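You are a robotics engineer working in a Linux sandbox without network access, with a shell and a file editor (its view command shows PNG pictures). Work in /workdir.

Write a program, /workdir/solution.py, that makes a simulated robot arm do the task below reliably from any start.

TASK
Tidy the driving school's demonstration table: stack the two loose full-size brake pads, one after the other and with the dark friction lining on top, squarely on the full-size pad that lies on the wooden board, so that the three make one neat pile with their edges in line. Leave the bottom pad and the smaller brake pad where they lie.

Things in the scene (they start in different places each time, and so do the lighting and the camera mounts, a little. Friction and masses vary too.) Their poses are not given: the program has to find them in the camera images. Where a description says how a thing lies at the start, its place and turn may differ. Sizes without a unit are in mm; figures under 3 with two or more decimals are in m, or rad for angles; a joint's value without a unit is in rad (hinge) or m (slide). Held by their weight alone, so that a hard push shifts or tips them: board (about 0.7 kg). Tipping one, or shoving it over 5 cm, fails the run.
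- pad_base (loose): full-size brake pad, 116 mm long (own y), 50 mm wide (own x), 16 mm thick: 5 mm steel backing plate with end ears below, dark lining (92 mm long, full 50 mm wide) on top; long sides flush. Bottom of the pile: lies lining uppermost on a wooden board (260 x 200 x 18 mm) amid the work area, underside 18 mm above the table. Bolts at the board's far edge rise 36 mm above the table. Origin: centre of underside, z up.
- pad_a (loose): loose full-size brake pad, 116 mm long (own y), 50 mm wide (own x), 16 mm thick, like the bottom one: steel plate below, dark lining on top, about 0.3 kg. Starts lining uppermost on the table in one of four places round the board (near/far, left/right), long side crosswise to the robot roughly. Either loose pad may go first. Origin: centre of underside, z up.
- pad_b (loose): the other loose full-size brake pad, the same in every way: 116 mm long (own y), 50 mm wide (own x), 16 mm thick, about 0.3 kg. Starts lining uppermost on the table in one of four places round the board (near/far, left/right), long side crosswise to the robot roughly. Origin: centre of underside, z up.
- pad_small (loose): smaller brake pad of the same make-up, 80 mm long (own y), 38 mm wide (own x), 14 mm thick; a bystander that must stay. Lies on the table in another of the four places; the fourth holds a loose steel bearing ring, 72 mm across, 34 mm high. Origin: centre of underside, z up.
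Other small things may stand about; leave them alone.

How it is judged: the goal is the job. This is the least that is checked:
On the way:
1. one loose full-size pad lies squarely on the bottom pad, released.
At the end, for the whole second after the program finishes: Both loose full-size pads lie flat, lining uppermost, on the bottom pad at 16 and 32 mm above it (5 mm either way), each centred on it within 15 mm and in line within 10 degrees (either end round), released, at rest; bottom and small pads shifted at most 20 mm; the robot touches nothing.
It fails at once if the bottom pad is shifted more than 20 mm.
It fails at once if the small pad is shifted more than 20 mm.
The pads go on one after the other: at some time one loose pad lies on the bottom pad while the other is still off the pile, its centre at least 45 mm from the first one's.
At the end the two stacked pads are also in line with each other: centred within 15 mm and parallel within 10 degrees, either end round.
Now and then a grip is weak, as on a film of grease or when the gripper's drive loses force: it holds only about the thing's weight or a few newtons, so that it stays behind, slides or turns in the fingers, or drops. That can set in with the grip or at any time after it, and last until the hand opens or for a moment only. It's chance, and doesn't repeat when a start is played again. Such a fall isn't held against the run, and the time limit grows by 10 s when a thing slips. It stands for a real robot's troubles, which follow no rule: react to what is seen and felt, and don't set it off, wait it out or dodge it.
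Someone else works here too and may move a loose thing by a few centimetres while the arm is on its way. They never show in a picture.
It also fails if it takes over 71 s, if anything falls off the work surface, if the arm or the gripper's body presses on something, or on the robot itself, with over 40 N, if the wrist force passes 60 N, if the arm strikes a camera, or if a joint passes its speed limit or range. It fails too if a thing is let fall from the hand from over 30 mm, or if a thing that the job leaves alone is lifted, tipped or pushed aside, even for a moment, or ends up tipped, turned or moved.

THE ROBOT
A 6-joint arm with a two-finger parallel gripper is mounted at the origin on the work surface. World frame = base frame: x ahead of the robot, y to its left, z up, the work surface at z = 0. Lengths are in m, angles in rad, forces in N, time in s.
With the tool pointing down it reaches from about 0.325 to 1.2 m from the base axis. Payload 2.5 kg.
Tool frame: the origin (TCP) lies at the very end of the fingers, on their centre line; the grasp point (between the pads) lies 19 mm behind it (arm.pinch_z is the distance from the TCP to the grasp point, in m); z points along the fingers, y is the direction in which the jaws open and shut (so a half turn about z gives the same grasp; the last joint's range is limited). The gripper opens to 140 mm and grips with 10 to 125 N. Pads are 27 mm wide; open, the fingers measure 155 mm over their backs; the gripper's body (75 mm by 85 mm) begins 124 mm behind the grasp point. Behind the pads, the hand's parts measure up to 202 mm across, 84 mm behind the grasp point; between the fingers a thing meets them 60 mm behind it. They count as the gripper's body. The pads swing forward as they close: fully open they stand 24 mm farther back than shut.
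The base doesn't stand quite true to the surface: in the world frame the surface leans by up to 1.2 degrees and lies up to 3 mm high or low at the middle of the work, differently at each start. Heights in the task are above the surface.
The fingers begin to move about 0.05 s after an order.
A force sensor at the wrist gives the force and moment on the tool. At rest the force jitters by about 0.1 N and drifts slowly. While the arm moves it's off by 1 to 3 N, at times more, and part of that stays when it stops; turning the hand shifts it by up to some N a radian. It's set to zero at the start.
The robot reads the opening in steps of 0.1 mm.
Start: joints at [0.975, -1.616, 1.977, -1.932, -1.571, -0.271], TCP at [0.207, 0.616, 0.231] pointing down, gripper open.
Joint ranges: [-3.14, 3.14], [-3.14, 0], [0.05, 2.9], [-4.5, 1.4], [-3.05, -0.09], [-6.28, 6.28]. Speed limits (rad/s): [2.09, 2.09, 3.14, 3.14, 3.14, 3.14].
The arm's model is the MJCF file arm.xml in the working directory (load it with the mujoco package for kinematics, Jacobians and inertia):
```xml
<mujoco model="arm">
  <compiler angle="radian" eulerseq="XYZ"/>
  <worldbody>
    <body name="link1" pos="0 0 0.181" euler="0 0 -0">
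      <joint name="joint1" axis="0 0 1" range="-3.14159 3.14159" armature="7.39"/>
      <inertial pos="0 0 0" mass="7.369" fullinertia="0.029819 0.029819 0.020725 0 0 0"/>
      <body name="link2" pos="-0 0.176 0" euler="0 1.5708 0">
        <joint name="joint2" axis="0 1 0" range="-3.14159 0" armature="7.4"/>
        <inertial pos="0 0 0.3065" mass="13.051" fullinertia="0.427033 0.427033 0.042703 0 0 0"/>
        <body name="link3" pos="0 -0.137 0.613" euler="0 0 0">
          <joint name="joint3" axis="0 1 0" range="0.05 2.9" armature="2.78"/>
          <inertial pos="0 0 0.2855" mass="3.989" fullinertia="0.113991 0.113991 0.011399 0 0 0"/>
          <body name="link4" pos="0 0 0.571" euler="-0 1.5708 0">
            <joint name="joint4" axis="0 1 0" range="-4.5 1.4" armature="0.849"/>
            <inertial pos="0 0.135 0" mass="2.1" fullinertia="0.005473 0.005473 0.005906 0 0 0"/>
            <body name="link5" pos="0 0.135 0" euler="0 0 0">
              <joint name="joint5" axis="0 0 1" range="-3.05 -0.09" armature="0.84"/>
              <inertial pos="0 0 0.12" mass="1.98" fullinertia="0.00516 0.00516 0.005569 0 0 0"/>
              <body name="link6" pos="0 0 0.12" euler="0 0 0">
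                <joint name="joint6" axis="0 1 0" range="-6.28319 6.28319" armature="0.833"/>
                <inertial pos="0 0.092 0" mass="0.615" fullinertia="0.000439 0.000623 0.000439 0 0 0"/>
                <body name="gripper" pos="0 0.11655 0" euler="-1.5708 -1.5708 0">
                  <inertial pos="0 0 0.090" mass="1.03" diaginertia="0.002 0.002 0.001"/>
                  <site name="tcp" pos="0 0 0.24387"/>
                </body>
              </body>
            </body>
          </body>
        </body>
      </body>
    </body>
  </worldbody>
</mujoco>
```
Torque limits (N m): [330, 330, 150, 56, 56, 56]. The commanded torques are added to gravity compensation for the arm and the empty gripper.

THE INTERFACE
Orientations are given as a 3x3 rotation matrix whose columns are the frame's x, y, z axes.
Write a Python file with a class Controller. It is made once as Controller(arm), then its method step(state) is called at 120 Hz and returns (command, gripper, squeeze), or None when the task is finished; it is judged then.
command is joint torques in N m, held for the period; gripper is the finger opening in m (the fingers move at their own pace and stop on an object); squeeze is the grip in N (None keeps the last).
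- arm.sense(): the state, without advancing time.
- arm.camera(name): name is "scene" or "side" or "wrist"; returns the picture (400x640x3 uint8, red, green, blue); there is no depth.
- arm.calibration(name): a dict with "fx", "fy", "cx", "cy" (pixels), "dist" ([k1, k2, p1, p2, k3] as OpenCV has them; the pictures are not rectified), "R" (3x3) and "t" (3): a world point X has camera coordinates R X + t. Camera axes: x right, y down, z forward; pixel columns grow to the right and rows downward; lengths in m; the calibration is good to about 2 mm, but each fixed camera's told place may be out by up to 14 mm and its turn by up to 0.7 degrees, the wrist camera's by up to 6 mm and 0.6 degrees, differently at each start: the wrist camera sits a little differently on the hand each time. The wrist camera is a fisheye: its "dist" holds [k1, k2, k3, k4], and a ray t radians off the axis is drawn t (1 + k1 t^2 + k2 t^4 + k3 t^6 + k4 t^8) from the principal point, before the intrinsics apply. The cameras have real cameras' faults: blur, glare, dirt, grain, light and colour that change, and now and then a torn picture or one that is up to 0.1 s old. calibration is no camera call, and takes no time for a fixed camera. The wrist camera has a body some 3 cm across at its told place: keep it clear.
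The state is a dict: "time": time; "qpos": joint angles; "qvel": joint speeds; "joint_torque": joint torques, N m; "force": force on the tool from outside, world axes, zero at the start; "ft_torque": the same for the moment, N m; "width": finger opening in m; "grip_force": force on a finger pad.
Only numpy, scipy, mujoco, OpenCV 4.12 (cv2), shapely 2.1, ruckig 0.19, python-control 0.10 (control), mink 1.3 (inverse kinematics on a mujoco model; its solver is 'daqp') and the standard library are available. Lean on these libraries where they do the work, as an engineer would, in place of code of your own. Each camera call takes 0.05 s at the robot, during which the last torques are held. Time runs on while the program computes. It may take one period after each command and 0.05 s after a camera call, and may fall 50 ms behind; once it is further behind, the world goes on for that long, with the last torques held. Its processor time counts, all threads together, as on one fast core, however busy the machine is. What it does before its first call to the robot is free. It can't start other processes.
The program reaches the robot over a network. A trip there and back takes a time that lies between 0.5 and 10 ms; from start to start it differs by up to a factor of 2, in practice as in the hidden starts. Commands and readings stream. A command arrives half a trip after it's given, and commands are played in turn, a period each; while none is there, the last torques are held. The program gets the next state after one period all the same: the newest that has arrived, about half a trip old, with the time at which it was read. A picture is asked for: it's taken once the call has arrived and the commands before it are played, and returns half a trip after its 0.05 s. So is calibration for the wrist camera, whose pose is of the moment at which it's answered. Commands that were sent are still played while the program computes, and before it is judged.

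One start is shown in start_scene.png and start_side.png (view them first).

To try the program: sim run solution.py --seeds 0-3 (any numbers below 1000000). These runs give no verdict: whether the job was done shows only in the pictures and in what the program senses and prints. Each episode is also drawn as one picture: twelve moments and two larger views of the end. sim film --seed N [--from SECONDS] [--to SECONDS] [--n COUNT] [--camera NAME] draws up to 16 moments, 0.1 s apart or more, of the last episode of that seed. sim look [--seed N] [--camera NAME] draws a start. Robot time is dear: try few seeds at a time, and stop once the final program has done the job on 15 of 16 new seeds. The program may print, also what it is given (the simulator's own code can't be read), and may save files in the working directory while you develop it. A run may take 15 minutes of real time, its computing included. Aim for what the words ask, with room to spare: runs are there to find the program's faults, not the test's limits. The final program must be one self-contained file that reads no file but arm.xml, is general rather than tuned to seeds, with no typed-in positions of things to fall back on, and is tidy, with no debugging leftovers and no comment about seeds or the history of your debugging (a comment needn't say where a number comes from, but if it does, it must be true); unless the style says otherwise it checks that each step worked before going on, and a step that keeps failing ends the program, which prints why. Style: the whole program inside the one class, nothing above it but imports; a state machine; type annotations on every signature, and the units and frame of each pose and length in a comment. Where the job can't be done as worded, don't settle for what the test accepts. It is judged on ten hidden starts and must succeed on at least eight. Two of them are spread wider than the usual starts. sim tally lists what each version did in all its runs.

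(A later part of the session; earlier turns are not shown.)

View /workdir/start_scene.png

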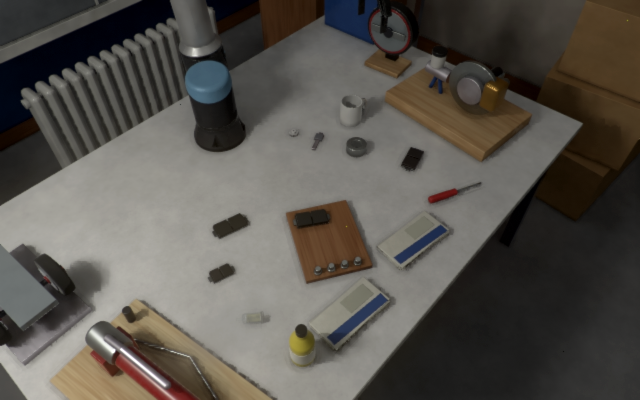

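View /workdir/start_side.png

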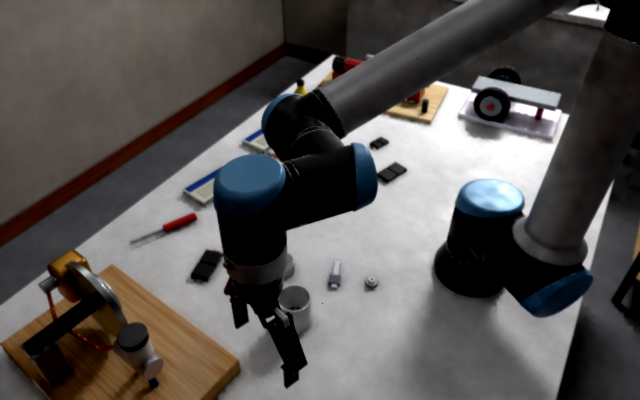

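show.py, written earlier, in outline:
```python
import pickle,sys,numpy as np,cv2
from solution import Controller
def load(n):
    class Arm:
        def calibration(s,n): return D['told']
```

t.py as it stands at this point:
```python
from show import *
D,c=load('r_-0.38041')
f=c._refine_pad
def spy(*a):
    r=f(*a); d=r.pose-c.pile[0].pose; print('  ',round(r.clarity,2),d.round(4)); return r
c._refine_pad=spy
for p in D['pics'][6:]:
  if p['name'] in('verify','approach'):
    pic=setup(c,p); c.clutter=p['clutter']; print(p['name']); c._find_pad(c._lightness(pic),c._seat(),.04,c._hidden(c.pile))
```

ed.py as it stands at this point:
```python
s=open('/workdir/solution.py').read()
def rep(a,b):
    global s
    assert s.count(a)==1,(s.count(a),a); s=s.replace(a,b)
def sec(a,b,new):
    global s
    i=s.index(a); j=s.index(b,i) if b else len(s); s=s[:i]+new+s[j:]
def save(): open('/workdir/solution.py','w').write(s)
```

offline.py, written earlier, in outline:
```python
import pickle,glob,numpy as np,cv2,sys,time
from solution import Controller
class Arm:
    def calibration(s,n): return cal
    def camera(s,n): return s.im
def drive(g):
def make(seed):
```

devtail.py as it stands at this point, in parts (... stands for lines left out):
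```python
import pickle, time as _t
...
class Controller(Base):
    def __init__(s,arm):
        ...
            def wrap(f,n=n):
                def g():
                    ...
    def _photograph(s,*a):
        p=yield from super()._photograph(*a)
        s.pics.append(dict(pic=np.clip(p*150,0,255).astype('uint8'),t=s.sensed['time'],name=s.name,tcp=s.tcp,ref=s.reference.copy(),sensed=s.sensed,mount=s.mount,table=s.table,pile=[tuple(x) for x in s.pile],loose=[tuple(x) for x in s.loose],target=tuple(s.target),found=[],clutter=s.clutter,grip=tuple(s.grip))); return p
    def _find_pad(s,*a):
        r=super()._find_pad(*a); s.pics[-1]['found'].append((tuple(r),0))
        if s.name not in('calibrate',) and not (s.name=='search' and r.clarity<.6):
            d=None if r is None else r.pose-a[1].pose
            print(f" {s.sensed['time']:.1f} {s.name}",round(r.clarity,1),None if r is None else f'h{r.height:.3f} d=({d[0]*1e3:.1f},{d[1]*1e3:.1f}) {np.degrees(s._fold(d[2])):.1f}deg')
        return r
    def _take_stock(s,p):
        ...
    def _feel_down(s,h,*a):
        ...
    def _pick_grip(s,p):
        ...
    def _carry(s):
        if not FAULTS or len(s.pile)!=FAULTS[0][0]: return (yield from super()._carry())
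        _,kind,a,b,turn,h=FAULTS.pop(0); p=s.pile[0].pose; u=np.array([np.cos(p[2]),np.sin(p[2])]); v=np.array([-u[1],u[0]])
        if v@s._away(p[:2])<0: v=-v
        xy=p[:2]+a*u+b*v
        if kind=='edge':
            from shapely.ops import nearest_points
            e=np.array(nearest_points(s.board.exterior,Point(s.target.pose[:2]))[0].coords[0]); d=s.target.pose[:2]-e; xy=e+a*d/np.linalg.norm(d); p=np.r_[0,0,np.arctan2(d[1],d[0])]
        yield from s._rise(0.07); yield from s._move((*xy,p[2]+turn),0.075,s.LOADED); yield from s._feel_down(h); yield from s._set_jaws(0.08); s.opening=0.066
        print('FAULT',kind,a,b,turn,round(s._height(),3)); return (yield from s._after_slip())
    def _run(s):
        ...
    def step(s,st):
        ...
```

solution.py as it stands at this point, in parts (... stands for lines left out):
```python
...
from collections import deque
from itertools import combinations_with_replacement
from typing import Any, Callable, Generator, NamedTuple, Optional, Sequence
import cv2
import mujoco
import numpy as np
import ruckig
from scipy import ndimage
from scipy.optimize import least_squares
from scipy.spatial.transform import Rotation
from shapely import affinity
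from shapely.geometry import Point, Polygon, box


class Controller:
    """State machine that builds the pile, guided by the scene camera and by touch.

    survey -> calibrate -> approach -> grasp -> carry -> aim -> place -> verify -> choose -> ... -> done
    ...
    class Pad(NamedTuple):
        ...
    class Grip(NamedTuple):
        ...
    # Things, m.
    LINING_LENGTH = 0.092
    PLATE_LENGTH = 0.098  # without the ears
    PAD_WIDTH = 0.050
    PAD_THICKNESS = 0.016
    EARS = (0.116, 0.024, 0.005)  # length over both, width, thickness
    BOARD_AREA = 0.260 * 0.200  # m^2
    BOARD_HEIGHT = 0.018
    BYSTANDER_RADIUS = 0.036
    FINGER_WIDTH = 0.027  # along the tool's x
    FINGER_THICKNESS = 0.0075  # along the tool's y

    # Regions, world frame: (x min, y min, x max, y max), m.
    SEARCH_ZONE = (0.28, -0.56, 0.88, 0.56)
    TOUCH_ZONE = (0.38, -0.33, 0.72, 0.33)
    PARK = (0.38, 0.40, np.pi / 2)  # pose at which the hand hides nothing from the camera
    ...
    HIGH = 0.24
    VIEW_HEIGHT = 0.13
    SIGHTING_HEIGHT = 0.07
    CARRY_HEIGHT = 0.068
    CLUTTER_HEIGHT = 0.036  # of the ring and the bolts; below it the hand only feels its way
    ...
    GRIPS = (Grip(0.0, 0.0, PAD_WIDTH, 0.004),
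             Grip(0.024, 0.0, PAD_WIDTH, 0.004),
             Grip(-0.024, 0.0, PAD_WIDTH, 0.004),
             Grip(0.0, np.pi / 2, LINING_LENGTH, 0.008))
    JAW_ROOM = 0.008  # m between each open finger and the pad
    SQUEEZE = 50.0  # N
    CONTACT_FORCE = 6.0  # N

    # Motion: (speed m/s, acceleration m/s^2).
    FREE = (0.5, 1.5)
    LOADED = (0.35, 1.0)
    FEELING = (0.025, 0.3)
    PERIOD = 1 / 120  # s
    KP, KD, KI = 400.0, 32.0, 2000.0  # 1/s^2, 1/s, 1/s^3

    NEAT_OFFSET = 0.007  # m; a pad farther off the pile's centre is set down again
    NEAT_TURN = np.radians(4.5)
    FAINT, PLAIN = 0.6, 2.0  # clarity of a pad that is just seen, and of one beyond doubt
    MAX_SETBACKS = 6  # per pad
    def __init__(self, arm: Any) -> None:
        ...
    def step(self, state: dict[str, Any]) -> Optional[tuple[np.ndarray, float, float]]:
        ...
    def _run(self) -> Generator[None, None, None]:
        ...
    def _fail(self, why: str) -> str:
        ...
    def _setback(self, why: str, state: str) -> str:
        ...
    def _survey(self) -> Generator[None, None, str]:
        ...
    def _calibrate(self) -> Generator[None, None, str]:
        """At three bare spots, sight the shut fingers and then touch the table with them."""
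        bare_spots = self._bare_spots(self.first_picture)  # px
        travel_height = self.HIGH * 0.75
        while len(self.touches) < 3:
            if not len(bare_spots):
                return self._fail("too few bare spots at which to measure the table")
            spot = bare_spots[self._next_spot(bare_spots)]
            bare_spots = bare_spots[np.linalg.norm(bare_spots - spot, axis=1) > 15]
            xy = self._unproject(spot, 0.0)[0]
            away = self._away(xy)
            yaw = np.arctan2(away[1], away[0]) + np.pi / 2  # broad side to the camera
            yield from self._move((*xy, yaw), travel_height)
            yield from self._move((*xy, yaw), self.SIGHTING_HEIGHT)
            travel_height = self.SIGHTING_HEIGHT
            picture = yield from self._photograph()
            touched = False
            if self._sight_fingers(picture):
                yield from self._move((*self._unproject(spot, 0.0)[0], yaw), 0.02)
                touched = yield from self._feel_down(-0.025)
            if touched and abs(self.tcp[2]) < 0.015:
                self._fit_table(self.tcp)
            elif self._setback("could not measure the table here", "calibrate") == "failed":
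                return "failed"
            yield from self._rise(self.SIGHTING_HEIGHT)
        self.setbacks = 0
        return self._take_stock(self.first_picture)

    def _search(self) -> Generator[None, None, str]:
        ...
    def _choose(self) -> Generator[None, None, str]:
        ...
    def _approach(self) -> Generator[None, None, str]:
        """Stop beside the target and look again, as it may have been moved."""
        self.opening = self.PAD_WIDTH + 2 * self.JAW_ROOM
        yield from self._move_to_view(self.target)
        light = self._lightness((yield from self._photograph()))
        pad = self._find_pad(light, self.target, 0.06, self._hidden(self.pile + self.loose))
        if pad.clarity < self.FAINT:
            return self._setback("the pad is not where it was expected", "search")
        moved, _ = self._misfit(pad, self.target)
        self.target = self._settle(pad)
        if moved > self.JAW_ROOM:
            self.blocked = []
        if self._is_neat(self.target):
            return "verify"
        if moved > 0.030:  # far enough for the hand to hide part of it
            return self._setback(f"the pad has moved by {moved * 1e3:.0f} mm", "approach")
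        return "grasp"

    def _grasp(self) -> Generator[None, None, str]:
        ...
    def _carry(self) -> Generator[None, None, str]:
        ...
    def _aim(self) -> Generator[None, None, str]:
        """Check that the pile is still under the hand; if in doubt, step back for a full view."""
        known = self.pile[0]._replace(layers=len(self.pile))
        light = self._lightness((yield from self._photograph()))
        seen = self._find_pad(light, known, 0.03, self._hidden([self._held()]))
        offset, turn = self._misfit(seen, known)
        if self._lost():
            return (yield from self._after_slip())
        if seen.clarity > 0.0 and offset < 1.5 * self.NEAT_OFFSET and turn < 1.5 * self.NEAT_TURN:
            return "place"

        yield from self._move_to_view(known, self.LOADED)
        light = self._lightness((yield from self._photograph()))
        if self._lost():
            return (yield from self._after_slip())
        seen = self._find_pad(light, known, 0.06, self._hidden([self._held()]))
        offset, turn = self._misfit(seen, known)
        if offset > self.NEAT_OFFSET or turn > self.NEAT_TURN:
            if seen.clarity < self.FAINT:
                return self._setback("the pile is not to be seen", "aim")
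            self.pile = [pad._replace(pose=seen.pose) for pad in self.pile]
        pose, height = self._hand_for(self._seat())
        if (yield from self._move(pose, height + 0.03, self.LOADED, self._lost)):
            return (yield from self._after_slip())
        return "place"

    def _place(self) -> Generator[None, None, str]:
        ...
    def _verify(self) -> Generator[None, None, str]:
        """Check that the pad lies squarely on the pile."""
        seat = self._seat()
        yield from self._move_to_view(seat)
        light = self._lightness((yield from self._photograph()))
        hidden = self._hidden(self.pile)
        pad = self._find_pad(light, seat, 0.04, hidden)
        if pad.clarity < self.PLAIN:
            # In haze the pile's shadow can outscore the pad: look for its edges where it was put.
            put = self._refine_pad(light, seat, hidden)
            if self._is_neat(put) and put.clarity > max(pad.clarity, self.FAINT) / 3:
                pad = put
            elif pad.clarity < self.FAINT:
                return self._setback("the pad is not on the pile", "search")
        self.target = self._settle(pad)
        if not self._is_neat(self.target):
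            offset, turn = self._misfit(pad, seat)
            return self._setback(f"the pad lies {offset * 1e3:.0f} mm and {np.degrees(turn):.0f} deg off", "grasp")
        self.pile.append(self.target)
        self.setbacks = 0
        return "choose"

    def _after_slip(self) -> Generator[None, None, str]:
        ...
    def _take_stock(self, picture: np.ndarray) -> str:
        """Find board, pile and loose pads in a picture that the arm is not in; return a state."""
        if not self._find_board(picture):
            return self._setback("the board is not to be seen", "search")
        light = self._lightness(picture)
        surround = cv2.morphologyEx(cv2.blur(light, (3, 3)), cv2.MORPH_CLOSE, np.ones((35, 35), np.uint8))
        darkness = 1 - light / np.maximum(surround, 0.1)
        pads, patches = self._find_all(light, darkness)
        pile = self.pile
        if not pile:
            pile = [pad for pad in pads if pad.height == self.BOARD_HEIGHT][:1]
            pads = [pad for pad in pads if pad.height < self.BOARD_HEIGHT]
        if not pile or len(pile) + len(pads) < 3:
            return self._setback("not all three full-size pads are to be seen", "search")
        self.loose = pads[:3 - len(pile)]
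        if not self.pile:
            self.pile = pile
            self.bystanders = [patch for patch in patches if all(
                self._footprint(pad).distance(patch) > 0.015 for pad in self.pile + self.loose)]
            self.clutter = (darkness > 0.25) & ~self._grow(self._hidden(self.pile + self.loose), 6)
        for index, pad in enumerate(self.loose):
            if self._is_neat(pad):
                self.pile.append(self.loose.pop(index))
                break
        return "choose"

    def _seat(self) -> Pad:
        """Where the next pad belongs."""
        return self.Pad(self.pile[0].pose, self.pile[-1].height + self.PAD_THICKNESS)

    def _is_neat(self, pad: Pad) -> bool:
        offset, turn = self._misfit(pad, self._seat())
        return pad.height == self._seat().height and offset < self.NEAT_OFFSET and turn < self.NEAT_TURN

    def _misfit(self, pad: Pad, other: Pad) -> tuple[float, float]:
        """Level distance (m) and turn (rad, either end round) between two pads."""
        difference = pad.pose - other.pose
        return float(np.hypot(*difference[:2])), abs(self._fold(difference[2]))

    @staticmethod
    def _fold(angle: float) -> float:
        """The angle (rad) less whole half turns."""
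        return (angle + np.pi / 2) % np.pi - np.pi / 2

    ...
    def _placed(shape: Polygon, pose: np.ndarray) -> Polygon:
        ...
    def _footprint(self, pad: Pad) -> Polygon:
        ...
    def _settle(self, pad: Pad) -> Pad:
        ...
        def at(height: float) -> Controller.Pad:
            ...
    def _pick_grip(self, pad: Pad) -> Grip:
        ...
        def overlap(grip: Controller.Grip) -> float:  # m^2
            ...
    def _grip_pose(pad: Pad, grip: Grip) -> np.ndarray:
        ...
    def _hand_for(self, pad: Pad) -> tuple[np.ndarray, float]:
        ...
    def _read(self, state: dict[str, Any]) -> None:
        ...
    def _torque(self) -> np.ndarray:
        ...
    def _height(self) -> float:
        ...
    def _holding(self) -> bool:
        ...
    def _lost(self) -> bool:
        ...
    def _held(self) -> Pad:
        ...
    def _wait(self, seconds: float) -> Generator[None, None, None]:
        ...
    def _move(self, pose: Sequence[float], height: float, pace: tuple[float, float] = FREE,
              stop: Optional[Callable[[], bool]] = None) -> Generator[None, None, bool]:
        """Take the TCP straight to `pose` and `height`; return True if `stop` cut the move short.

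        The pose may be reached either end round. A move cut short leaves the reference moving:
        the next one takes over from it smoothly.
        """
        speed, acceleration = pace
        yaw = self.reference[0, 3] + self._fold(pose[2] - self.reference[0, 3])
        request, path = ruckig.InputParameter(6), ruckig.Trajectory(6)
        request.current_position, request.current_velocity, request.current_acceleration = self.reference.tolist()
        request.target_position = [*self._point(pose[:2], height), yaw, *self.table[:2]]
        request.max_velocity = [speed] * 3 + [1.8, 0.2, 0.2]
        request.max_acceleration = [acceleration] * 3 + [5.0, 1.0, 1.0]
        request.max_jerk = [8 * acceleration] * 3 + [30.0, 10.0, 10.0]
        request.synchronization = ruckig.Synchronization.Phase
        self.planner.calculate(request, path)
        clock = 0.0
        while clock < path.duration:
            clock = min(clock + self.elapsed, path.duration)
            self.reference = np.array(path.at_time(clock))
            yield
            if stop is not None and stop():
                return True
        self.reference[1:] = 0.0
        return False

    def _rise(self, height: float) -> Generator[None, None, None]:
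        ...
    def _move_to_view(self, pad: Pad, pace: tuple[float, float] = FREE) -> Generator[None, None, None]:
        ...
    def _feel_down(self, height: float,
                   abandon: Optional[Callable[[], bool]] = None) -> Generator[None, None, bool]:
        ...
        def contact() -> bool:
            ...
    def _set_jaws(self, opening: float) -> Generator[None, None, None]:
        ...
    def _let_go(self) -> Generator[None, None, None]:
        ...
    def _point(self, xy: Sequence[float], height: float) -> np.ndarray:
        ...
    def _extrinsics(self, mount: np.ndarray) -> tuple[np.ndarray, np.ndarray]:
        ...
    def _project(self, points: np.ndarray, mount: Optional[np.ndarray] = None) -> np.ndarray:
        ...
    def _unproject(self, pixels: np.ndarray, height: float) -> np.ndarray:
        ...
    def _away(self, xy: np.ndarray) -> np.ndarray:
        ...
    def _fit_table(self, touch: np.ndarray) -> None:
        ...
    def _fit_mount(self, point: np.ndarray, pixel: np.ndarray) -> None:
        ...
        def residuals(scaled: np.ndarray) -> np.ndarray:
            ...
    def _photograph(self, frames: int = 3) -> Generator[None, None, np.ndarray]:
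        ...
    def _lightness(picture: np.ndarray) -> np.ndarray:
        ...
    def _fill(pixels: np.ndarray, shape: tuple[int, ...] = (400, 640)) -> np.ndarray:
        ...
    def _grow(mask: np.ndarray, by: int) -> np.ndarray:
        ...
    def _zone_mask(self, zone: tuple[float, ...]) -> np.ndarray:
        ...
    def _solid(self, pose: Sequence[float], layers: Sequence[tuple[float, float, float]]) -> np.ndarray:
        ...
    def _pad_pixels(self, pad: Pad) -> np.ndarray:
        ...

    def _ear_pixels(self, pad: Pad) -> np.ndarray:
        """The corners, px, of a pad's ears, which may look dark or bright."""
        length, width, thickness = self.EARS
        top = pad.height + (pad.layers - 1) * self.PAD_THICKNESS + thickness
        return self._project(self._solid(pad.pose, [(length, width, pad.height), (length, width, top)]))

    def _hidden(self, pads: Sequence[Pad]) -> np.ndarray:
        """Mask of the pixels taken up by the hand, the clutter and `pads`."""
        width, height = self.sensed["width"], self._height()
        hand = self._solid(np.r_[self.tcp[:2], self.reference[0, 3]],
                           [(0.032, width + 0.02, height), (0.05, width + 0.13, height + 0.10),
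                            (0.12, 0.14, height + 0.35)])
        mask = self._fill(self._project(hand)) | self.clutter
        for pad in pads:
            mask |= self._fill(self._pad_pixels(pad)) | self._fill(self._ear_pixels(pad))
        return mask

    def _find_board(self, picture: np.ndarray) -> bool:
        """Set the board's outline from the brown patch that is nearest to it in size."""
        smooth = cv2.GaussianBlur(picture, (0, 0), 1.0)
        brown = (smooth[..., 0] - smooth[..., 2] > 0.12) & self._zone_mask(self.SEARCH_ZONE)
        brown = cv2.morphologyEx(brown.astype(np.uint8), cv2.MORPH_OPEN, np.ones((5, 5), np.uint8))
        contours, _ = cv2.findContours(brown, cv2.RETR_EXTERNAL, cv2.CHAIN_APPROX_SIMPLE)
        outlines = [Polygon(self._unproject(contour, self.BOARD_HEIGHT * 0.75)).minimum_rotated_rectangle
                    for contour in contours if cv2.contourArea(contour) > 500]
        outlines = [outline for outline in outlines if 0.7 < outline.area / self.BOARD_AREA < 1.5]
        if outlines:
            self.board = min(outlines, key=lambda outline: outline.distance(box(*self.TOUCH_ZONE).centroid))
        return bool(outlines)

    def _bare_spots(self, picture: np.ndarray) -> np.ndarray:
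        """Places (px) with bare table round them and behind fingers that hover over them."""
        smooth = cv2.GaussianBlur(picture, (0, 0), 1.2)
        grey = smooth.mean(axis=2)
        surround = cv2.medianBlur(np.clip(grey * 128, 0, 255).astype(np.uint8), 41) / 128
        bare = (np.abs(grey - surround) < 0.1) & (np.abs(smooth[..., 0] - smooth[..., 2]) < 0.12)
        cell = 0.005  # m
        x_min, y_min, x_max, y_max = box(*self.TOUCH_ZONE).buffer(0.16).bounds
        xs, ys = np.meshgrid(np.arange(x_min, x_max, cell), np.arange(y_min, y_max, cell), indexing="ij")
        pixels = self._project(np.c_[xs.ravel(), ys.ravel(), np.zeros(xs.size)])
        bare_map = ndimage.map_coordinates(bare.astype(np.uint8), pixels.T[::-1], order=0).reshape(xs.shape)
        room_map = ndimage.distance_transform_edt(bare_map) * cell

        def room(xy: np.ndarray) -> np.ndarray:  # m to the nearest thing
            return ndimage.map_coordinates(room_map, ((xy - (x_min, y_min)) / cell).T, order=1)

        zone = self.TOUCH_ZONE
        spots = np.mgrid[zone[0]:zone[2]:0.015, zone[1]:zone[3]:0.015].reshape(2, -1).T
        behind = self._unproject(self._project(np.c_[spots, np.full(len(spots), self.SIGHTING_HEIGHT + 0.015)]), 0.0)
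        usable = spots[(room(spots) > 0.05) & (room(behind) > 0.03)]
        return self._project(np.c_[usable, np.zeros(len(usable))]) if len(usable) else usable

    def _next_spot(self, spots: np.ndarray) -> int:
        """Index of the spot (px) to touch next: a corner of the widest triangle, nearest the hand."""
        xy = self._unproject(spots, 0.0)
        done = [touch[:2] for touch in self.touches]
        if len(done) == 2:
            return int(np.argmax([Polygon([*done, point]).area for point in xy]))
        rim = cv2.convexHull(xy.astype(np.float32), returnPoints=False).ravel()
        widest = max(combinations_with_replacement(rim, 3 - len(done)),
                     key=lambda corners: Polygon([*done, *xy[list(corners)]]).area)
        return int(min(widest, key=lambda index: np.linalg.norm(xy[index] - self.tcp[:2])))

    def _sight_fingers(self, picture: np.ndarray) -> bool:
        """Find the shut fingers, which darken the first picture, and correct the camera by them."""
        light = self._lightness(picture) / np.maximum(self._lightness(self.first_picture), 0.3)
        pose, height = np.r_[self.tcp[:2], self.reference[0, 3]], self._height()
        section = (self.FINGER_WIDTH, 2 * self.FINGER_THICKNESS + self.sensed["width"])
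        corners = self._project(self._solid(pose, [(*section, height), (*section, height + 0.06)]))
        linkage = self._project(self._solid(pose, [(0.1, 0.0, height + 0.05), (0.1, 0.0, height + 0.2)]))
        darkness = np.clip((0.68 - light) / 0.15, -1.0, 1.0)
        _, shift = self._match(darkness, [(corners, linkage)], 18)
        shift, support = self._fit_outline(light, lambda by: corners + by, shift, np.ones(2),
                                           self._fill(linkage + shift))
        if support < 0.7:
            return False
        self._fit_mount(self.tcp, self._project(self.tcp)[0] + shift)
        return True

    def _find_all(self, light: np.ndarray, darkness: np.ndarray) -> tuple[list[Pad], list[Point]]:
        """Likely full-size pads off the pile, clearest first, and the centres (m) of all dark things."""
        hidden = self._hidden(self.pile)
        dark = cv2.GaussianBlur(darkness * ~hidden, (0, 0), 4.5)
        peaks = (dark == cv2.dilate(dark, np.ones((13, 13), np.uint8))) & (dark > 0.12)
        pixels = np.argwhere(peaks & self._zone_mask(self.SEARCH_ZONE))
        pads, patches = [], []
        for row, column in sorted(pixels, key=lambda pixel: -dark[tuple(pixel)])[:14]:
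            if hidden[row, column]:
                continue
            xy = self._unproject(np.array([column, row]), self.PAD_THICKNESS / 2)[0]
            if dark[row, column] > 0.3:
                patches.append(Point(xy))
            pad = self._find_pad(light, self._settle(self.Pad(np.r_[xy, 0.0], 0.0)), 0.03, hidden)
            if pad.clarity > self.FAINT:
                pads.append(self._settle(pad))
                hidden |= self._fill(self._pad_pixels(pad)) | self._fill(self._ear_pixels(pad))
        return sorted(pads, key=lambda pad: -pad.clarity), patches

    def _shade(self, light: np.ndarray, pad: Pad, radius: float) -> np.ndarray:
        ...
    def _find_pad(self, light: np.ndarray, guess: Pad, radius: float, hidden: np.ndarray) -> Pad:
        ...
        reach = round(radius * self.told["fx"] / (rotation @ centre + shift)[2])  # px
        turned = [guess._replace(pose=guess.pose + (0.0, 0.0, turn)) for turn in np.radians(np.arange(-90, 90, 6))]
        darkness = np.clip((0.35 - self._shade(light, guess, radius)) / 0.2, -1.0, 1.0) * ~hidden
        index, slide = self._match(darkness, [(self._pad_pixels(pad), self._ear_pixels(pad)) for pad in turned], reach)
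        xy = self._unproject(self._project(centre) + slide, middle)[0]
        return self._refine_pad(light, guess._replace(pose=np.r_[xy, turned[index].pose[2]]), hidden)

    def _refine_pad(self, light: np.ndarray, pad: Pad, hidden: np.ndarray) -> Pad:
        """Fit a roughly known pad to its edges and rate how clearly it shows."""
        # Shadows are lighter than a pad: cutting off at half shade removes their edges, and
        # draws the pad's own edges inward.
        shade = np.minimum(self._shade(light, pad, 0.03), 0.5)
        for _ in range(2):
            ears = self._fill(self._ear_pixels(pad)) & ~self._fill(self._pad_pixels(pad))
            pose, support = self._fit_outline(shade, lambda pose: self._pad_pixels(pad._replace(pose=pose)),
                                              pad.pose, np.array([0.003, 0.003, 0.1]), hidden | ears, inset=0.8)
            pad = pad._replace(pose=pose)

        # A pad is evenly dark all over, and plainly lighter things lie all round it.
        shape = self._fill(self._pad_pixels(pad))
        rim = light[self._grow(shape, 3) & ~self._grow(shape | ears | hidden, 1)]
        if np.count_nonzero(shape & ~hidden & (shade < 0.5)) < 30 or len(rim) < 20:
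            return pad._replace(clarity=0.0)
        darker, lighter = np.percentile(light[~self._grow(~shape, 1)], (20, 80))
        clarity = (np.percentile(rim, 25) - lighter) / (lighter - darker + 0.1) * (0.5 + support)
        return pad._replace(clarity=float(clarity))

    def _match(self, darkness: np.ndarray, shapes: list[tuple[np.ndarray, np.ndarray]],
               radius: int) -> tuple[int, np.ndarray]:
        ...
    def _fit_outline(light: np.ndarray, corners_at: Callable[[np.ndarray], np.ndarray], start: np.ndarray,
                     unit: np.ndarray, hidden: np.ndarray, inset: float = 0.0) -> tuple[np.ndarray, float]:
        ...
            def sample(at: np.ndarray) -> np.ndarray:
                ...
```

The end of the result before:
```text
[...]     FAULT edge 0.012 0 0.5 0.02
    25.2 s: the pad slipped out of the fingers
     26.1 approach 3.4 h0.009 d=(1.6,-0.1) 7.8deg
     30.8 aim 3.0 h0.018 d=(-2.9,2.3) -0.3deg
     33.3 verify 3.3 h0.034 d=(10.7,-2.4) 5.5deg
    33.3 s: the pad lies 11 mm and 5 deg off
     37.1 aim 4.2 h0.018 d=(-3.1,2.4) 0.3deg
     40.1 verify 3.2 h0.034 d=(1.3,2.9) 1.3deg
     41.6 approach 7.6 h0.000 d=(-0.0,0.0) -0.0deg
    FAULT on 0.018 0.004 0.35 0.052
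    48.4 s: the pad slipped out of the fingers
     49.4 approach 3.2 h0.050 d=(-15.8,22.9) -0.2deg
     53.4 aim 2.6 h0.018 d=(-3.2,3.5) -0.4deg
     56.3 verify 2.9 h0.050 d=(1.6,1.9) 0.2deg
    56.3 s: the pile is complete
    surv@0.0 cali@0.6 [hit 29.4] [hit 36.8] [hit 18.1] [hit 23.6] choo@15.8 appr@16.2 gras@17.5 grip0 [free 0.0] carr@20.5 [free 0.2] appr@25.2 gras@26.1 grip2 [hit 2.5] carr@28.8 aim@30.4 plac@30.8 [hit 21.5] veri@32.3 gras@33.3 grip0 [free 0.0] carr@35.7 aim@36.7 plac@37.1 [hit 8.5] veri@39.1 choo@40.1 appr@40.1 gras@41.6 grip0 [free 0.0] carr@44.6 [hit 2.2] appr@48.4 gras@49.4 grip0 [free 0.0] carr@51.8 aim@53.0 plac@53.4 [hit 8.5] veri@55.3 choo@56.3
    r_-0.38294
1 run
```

```bash
cd /workdir; cat > t.py <<'E'
from show import *
np.set_printoptions(precision=4,suppress=True,linewidth=170,threshold=100000)
D,c=load('r_-0.38294'); L=D['log']; print(L[(L[:,0]>7.6)&(L[:,0]<8.3)][::2][:,[0,1,2,3,6,8,9,10]])
T=[]
for n in ('r_-0.38294','r_-0.37658'):
  D,c=load(n); f=c._fit_outline
  def spy(*a):
    r=f(*a); print(n,r); return r
  c._fit_outline=spy; c.first_picture=D['pics'][0]['pic'].astype(np.float32)/150
  for p in D['pics'][1:5]:
    pic=setup(c,p); o=np.round(c._project(c.tcp)[0]-(45,35)).astype(int); q=c._project(c._point(c.tcp[:2],0))[0]; c.sightings=[]; c._sight_fingers(pic)
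    im=cv2.resize(np.clip(pic[o[1]:o[1]+90,o[0]:o[0]+90,::-1]*190,0,255).astype('uint8'),None,fx=4,fy=4,interpolation=cv2.INTER_CUBIC); cv2.circle(im,tuple(((q-o)*4).astype(int)),4,(0,0,255),-1); T.append(im)
cv2.imwrite('data/m.png',np.vstack([np.hstack(T[i:i+4]) for i in (0,4)]))
D,c=load('r_-0.38041')
for p in D['pics']:
  if p['name'] in('verify','aim'):
    pic=setup(c,p); c.clutter=p['clutter']; l=c._lightness(pic)
    g,h=(c._seat(),c._hidden(c.pile)) if p['name']=='verify' else (c.pile[0]._replace(layers=len(c.pile)),c._hidden([c._held()]))
    r=c._refine_pad(l,g,h); print(p['name'],p['t'],round(r.clarity,2),(r.pose-g.pose).round(4))
E
python t.py
```

View /workdir/data/m.png

```text
[[ 7.6083  0.7166 -0.258   0.0247  0.0244 -0.3299 -0.7039  0.4829]
 [ 7.625   0.7166 -0.258   0.0247  0.0244 -0.7534 -0.6495  0.2151]
 [ 7.6417  0.7166 -0.258   0.0247  0.0244 -0.4879 -0.8413  0.1303]
 [ 7.6583  0.7166 -0.258   0.0246  0.0244 -0.3168 -0.766   0.4006]
 [ 7.675   0.7166 -0.258   0.0246  0.0244 -0.5778 -1.0826  0.1836]
 [ 7.6917  0.7166 -0.258   0.0245  0.0244 -0.9389 -0.7989  0.1601]
 [ 7.7083  0.7166 -0.258   0.0245  0.0244 -0.879  -0.7504 -0.0047]
 [ 7.725   0.7166 -0.258   0.0245  0.0244 -0.6099 -0.9147  0.0087]
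 [ 7.7417  0.7166 -0.2579  0.0244  0.0244 -0.8128 -0.8261  0.0248]
 [ 7.7583  0.7166 -0.2579  0.0244  0.0244 -0.9413 -1.0096 -0.1213]
 [ 7.775   0.7166 -0.2579  0.0244  0.0244 -0.4449 -0.6022 -0.0309]
 [ 7.7917  0.7165 -0.2579  0.0244  0.0244 -0.8098 -0.7603  0.2224]
 [ 7.8083  0.7165 -0.2579  0.0244  0.0244 -0.6831 -0.9089  0.1738]
 [ 7.825   0.7165 -0.2579  0.0243  0.0244 -0.8931 -0.8433  0.2479]
 [ 7.8417  0.7165 -0.2579  0.0242  0.0243 -1.219  -1.1142  0.0297]
 [ 7.8583  0.7165 -0.2579  0.0241  0.0241 -1.1369 -1.0278  0.6514]
 [ 7.875   0.7165 -0.2579  0.0239  0.0239 -0.9351 -1.1008  0.4445]
 [ 7.8917  0.7165 -0.2579  0.0236  0.0237 -0.8707 -1.3732  0.4156]
 [ 7.9083  0.7165 -0.2579  0.0233  0.0234 -1.0412 -0.8426  0.5394]
 [ 7.925   0.7165 -0.2579  0.023   0.023  -0.9495 -0.9505  0.4254]
 [ 7.9417  0.7165 -0.2579  0.0225  0.0226 -0.8117 -0.9458 -0.0662]
 [ 7.9583  0.7165 -0.2579  0.0221  0.0222 -0.8092 -0.8846  0.4292]
 [ 7.975   0.7165 -0.2579  0.0217  0.0218 -0.9308 -0.979   0.3732]
 [ 7.9917  0.7165 -0.2579  0.0213  0.0214 -1.135  -0.5476  0.2652]
 [ 8.0083  0.7165 -0.2579  0.0209  0.021  -0.7051 -0.6408  0.5448]
 [ 8.025   0.7165 -0.2579  0.0205  0.0205 -0.6928 -0.8643  0.2727]
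 [ 8.0417  0.7165 -0.2579  0.0201  0.0201 -0.7506 -0.49    0.3103]
 [ 8.0583  0.7165 -0.2579  0.0197  0.0197 -0.7714 -0.8149  0.5686]
 [ 8.075   0.7165 -0.2579  0.0193  0.0193 -0.9628 -0.5827  0.705 ]
 [ 8.0917  0.7165 -0.2579  0.0189  0.0189 -0.7702 -0.4714  0.9733]
 [ 8.1083  0.7165 -0.2579  0.0185  0.0185 -0.1265 -0.7144  0.8208]
 [ 8.125   0.7165 -0.2579  0.018   0.018  -0.241  -0.4581  0.7591]
 [ 8.1417  0.7165 -0.2579  0.0176  0.0176 -0.7199 -0.6837  0.3771]
 [ 8.1583  0.7165 -0.2579  0.0172  0.0172 -0.5295 -0.8244  0.2974]
 [ 8.175   0.7165 -0.2579  0.0168  0.0168 -0.6501 -1.0795  0.2837]
 [ 8.1917  0.7166 -0.258   0.0164  0.0164 -0.8062 -0.5854  5.0626]
 [ 8.2083  0.7167 -0.258   0.0162  0.0163 -2.3491 -0.3089  8.1389]
 [ 8.225   0.7168 -0.2581  0.0162  0.0164 -3.2645  0.2754  4.4421]
 [ 8.2417  0.7168 -0.2581  0.0164  0.0165 -2.4052  0.4042  1.824 ]
 [ 8.2583  0.7167 -0.2581  0.0167  0.0169 -0.7037 -0.3973 -1.3644]
 [ 8.275   0.7166 -0.258   0.0173  0.0174 -0.964  -1.041  -1.6095]
 [ 8.2917  0.7166 -0.258   0.0181  0.0183 -1.2063 -0.3572 -2.1082]]
r_-0.38294 (array([ 1.6702, -4.4676]), 1.0)
r_-0.38294 (array([ 0.6768, -0.0484]), 1.0)
r_-0.38294 (array([-0.134 ,  0.0613]), 1.0)
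r_-0.38294 (array([0.4704, 0.3438]), 1.0)
r_-0.37658 (array([ 0.6668, -6.1254]), 1.0)
r_-0.37658 (array([-1.5042, -0.2927]), 1.0)
r_-0.37658 (array([ -1.7804, -22.864 ]), 0.47368421052631576)
r_-0.37658 (array([-0.489 ,  0.1023]), 1.0)
aim 19.3167 1.07 [-0.0013  0.0034 -0.1419]
aim 20.475 1.13 [-0.002   0.0007  0.0105]
verify 24.225 0.42 [-0.0012 -0.0001  0.0402]
aim 31.7083 0.62 [-0.0007  0.0003  0.0028]
aim 32.85 0.24 [-0.0013  0.0005  0.0189]
aim 33.2583 0.23 [-0.001   0.0007 -0.004 ]
aim 33.6667 0.18 [-0.001   0.001   0.0186]
aim 34.0667 0.25 [0.0015 0.0022 0.0099]
aim 34.475 0.23 [0.0009 0.0017 0.0008]
aim 34.8833 0.39 [0.0024 0.0026 0.0022]
verify 38.2167 0.43 [-0.0016  0.0033  0.1072]
```

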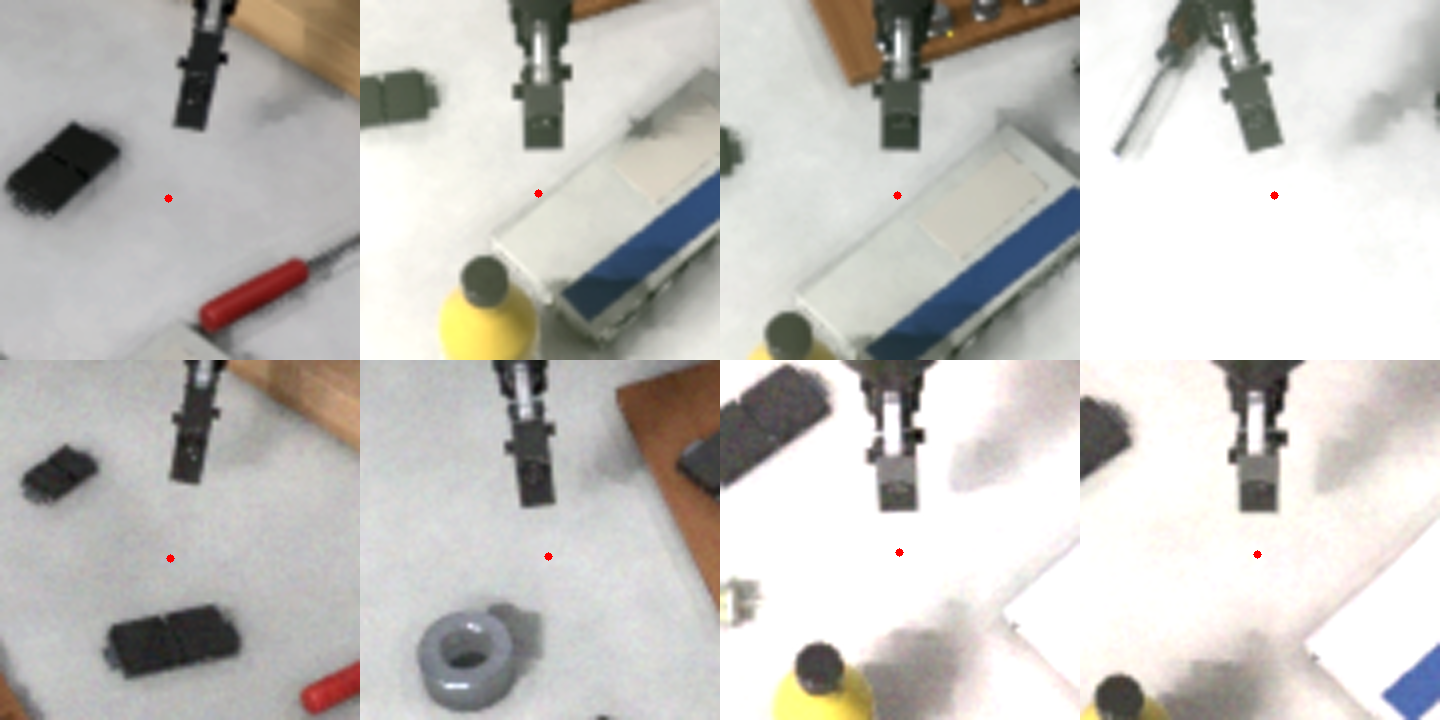

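```bash
cd /workdir; python - <<'E'
from ed import *
sec("        smooth = cv2.GaussianBlur(picture, (0, 0), 1.2)","        cell = 0.005",'''        smooth = cv2.GaussianBlur(picture, (0, 0), 1.2)
        grey = smooth.mean(axis=2)
        surround = cv2.medianBlur(np.clip(grey * 128, 0, 255).astype(np.uint8), 41) / 128
        edges = ndimage.gaussian_gradient_magnitude(grey, 1.0)  # a pale thing shows only by these
        grain = np.median(edges[self._zone_mask(self.TOUCH_ZONE)])
        bare = ((np.abs(grey - surround) < 0.1) & (np.abs(smooth[..., 0] - smooth[..., 2]) < 0.12)
                & (edges < max(0.009, 3.0 * grain)))
''')
sec("        usable = spots[","    def _next_spot",'''        margin = np.minimum(room(spots), room(behind) + 0.025)
        for least in np.arange(0.09, 0.04, -0.005):  # as roomy as leaves them well spread
            usable = spots[margin > least]
            if MultiPoint(usable).convex_hull.area > 0.07:
                break
        return self._project(np.c_[usable, np.zeros(len(usable))]) if len(usable) else usable

''')
rep("import Point, Polygon, box","import LineString, MultiPoint, Point, Polygon, box")
rep("abs(self.tcp[2]) < 0.015:","abs(self.tcp[2]) < self.TABLE_PLAY:")
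rep("    BOARD_HEIGHT = 0.018\n","    BOARD_HEIGHT = 0.018\n    TABLE_PLAY = 0.013  # how far from z = 0 the leaning table can lie in the touch zone\n")
rep("np.clip((0.68 - light) / 0.15, -1.0, 1.0)","np.clip((0.72 - light) / 0.1, -1.0, 1.0)")
rep("[(corners, linkage)], 18)","[(corners, linkage)], 6 if self.sightings else 15)")
# hand mask only where the hand is in the picture
sec("    def _hidden(","    def _find_board",'''    def _covered(self, pads: Sequence[Pad]) -> np.ndarray:
        """Mask of the pixels taken up by `pads` and by the clutter."""
        mask = self.clutter.copy()
        for pad in pads:
            mask |= self._fill(self._pad_pixels(pad)) | self._fill(self._ear_pixels(pad))
        return mask

    def _hidden(self, pads: Sequence[Pad]) -> np.ndarray:
        """Mask of the pixels taken up by `pads`, by the clutter and by the hand where it now is."""
        width, height = self.sensed["width"], self._height()
        hand = self._solid(np.r_[self.tcp[:2], self.reference[0, 3]],
                           [(0.032, width + 0.02, height), (0.05, width + 0.13, height + 0.10),
                            (0.12, 0.14, height + 0.35)])
        return self._covered(pads) | self._fill(self._project(hand))

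''')
rep("self._grow(self._hidden(self.pile + self.loose), 6)","self._grow(self._covered(self.pile + self.loose), 6)")
rep("        hidden = self._hidden(self.pile)\n        dark =","        hidden = self._covered(self.pile)\n        dark =")
rep("hidden |= self._fill(self._pad_pixels(pad)) | self._fill(self._ear_pixels(pad))","hidden |= self._covered([pad])")
sec("        hidden = self._hidden(self.pile)\n        pad = self._find_pad(light, seat","        self.target = self._settle(pad)\n        if not self._is_neat",'''        pad = self._find_again(light, seat, 0.04, self._hidden(self.pile))
        if pad.clarity < self.FAINT:
            return self._setback("the pad is not on the pile", "search")
''')
rep("pad = self._find_pad(light, self.target, 0.06,","pad = self._find_again(light, self.target, 0.06,")
rep("seen = self._find_pad(light, known, 0.03,","seen = self._find_again(light, known, 0.03,")
rep("seen = self._find_pad(light, known, 0.06,","seen = self._find_again(light, known, 0.06,")
rep("    def _refine_pad(",'''    def _find_again(self, light: np.ndarray, known: Pad, radius: float, hidden: np.ndarray) -> Pad:
        """Like _find_pad, but in a poor picture the pad's edges at the known place count as finding it.

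        In haze a shadow can look more like a pad than the pad does.
        """
        pad = self._find_pad(light, known, radius, hidden)
        if pad.clarity < self.PLAIN:
            fit = self._refine_pad(light, known, hidden)
            if self._agree(fit, known, 1.5) and fit.clarity > max(pad.clarity, self.FAINT) / 3:
                return known._replace(clarity=self.FAINT)
        return pad

    def _refine_pad(''')
sec("    def _is_neat(","    def _misfit(",'''    def _is_neat(self, pad: Pad) -> bool:
        return pad.height == self._seat().height and self._agree(pad, self._seat())

    def _agree(self, pad: Pad, other: Pad, slack: float = 1.0) -> bool:
        """Whether two pads are in line, to `slack` times the tolerances for a neat pile."""
        offset, turn = self._misfit(pad, other)
        return offset < slack * self.NEAT_OFFSET and turn < slack * self.NEAT_TURN

''')
rep('''        offset, turn = self._misfit(seen, known)
        if self._lost():''','''        if self._lost():''')
rep("offset < 1.5 * self.NEAT_OFFSET and turn < 1.5 * self.NEAT_TURN:","self._agree(seen, known, 1.5):")
rep('''        offset, turn = self._misfit(seen, known)
        if offset > self.NEAT_OFFSET or turn > self.NEAT_TURN:''','''        if not self._agree(seen, known):''')
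sec("        speed, acceleration = pace\n","        request.synchronization",'''        start = self.reference[0]
        goal = np.r_[self._point(pose[:2], height), start[3] + self._fold(pose[2] - start[3]), self.table[:2]]
        speed, acceleration = pace
        # Near the base a given speed asks more of the first joint, and of the last to keep the yaw.
        nearest = max(LineString([start[:2], goal[:2]]).distance(Point(0.0, 0.0)), 0.25)
        speed = min(speed, self.TURN_RATE * np.sqrt(nearest ** 2 - self.SHOULDER_OFFSET ** 2))
        travel = np.abs(goal[:3] - start[:3]) + 1e-6
        speed *= travel.max() / np.linalg.norm(travel)  # the limits below are per axis
        request, path = ruckig.InputParameter(6), ruckig.Trajectory(6)
        request.current_position, request.current_velocity, request.current_acceleration = self.reference.tolist()
        request.target_position = goal.tolist()
        request.max_velocity = [speed] * 3 + [self.TURN_RATE, 0.2, 0.2]
        request.max_acceleration = [acceleration] * 3 + [5.0, 1.0, 1.0]
        request.max_jerk = [8 * acceleration] * 3 + [30.0, 10.0, 10.0]
''')
rep("    PERIOD = 1 / 120","    TURN_RATE = 1.25  # rad/s, of the hand about the vertical and of the arm about its base\n    SHOULDER_OFFSET = 0.174  # m between the base axis and the plane in which the hand moves\n    PERIOD = 1 / 120")
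save()
t=open('devtail.py').read()
t=t.replace("        r=super()._find_pad(*a); s.pics","        r=super()._find_again(*a); s.pics").replace("def _find_pad(s","def _find_again(s").replace("s._set_jaws(0.08)","s._set_jaws(0.056)")
open('devtail.py','w').write(t)
E
cat > t.py <<'E'
from offline import *
from shapely.geometry import Polygon
T=[]
for seed in range(80):
    c,pic=make(seed); sp=c._bare_spots(pic); spots=[]
    for k in range(3):
        p=sp[c._next_spot(sp)]; spots.append(p); c.touches.append(np.r_[c._unproject(p,0)[0],0])
    print(seed,len(sp),round(Polygon([x[:2] for x in c.touches]).area,3),end=' | ')
    im=np.clip(pic[90:330,190:470,::-1]*190,0,255).astype('uint8').copy()
    for p in sp: cv2.circle(im,tuple((p-(190,90)).astype(int)),1,(0,200,0),-1)
    for p in spots: cv2.circle(im,tuple((p-(190,90)).astype(int)),3,(0,0,255),-1)
    T.append(im)
cv2.imwrite('data/m.png',np.vstack([np.hstack(T[i:i+7]) for i in range(0,56,7)]))
E
python t.py
```

View /workdir/data/m.png

```text
0 23 0.093 | 1 163 0.08 | 2 42 0.041 | 3 70 0.1 | 4 30 0.097 | 5 67 0.08 | 6 121 0.061 | 7 146 0.088 | 8 60 0.09 | 9 20 0.076 | 10 57 0.094 | 11 88 0.067 | 12 142 0.072 | 13 31 0.108 | 14 59 0.046 | 15 11 0.077 | 16 38 0.066 | 17 71 0.095 | 18 38 0.072 | 19 127 0.07 | 20 59 0.095 | 21 24 0.071 | 22 83 0.077 | 23 39 0.061 | 24 68 0.058 | 25 52 0.059 | 26 38 0.088 | 27 16 0.055 | 28 88 0.093 | 29 61 0.109 | 30 57 0.042 | 31 98 0.049 | 32 72 0.088 | 33 82 0.067 | 34 47 0.072 | 35 122 0.057 | 36 44 0.1 | 37 110 0.077 | 38 38 0.07 | 39 40 0.073 | 40 59 0.095 | 41 22 0.045 | 42 65 0.088 | 43 37 0.064 | 44 108 0.035 | 45 84 0.077 | 46 81 0.044 | 47 63 0.089 | 48 11 0.059 | 49 54 0.108 | 50 14 0.096 | 51 91 0.065 | 52 54 0.058 | 53 38 0.086 | 54 50 0.085 | 55 81 0.082 | 56 45 0.08 | 57 33 0.045 | 58 30 0.088 | 59 84 0.061 | 60 57 0.059 | 61 35 0.109 | 62 52 0.049 | 63 24 0.06 | 64 19 0.068 | 65 92 0.106 | 66 70 0.064 | 67 8 0.071 | 68 58 0.072 | 69 33 0.074 | 70 27 0.081 | 71 131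 0.109 | 72 60 0.054 | 73 13 0.089 | 74 31 0.073 | 75 54 0.055 | 76 56 0.079 | 77 38 0.046 | 78 84 0.089 | 79 77 0.094 |
```

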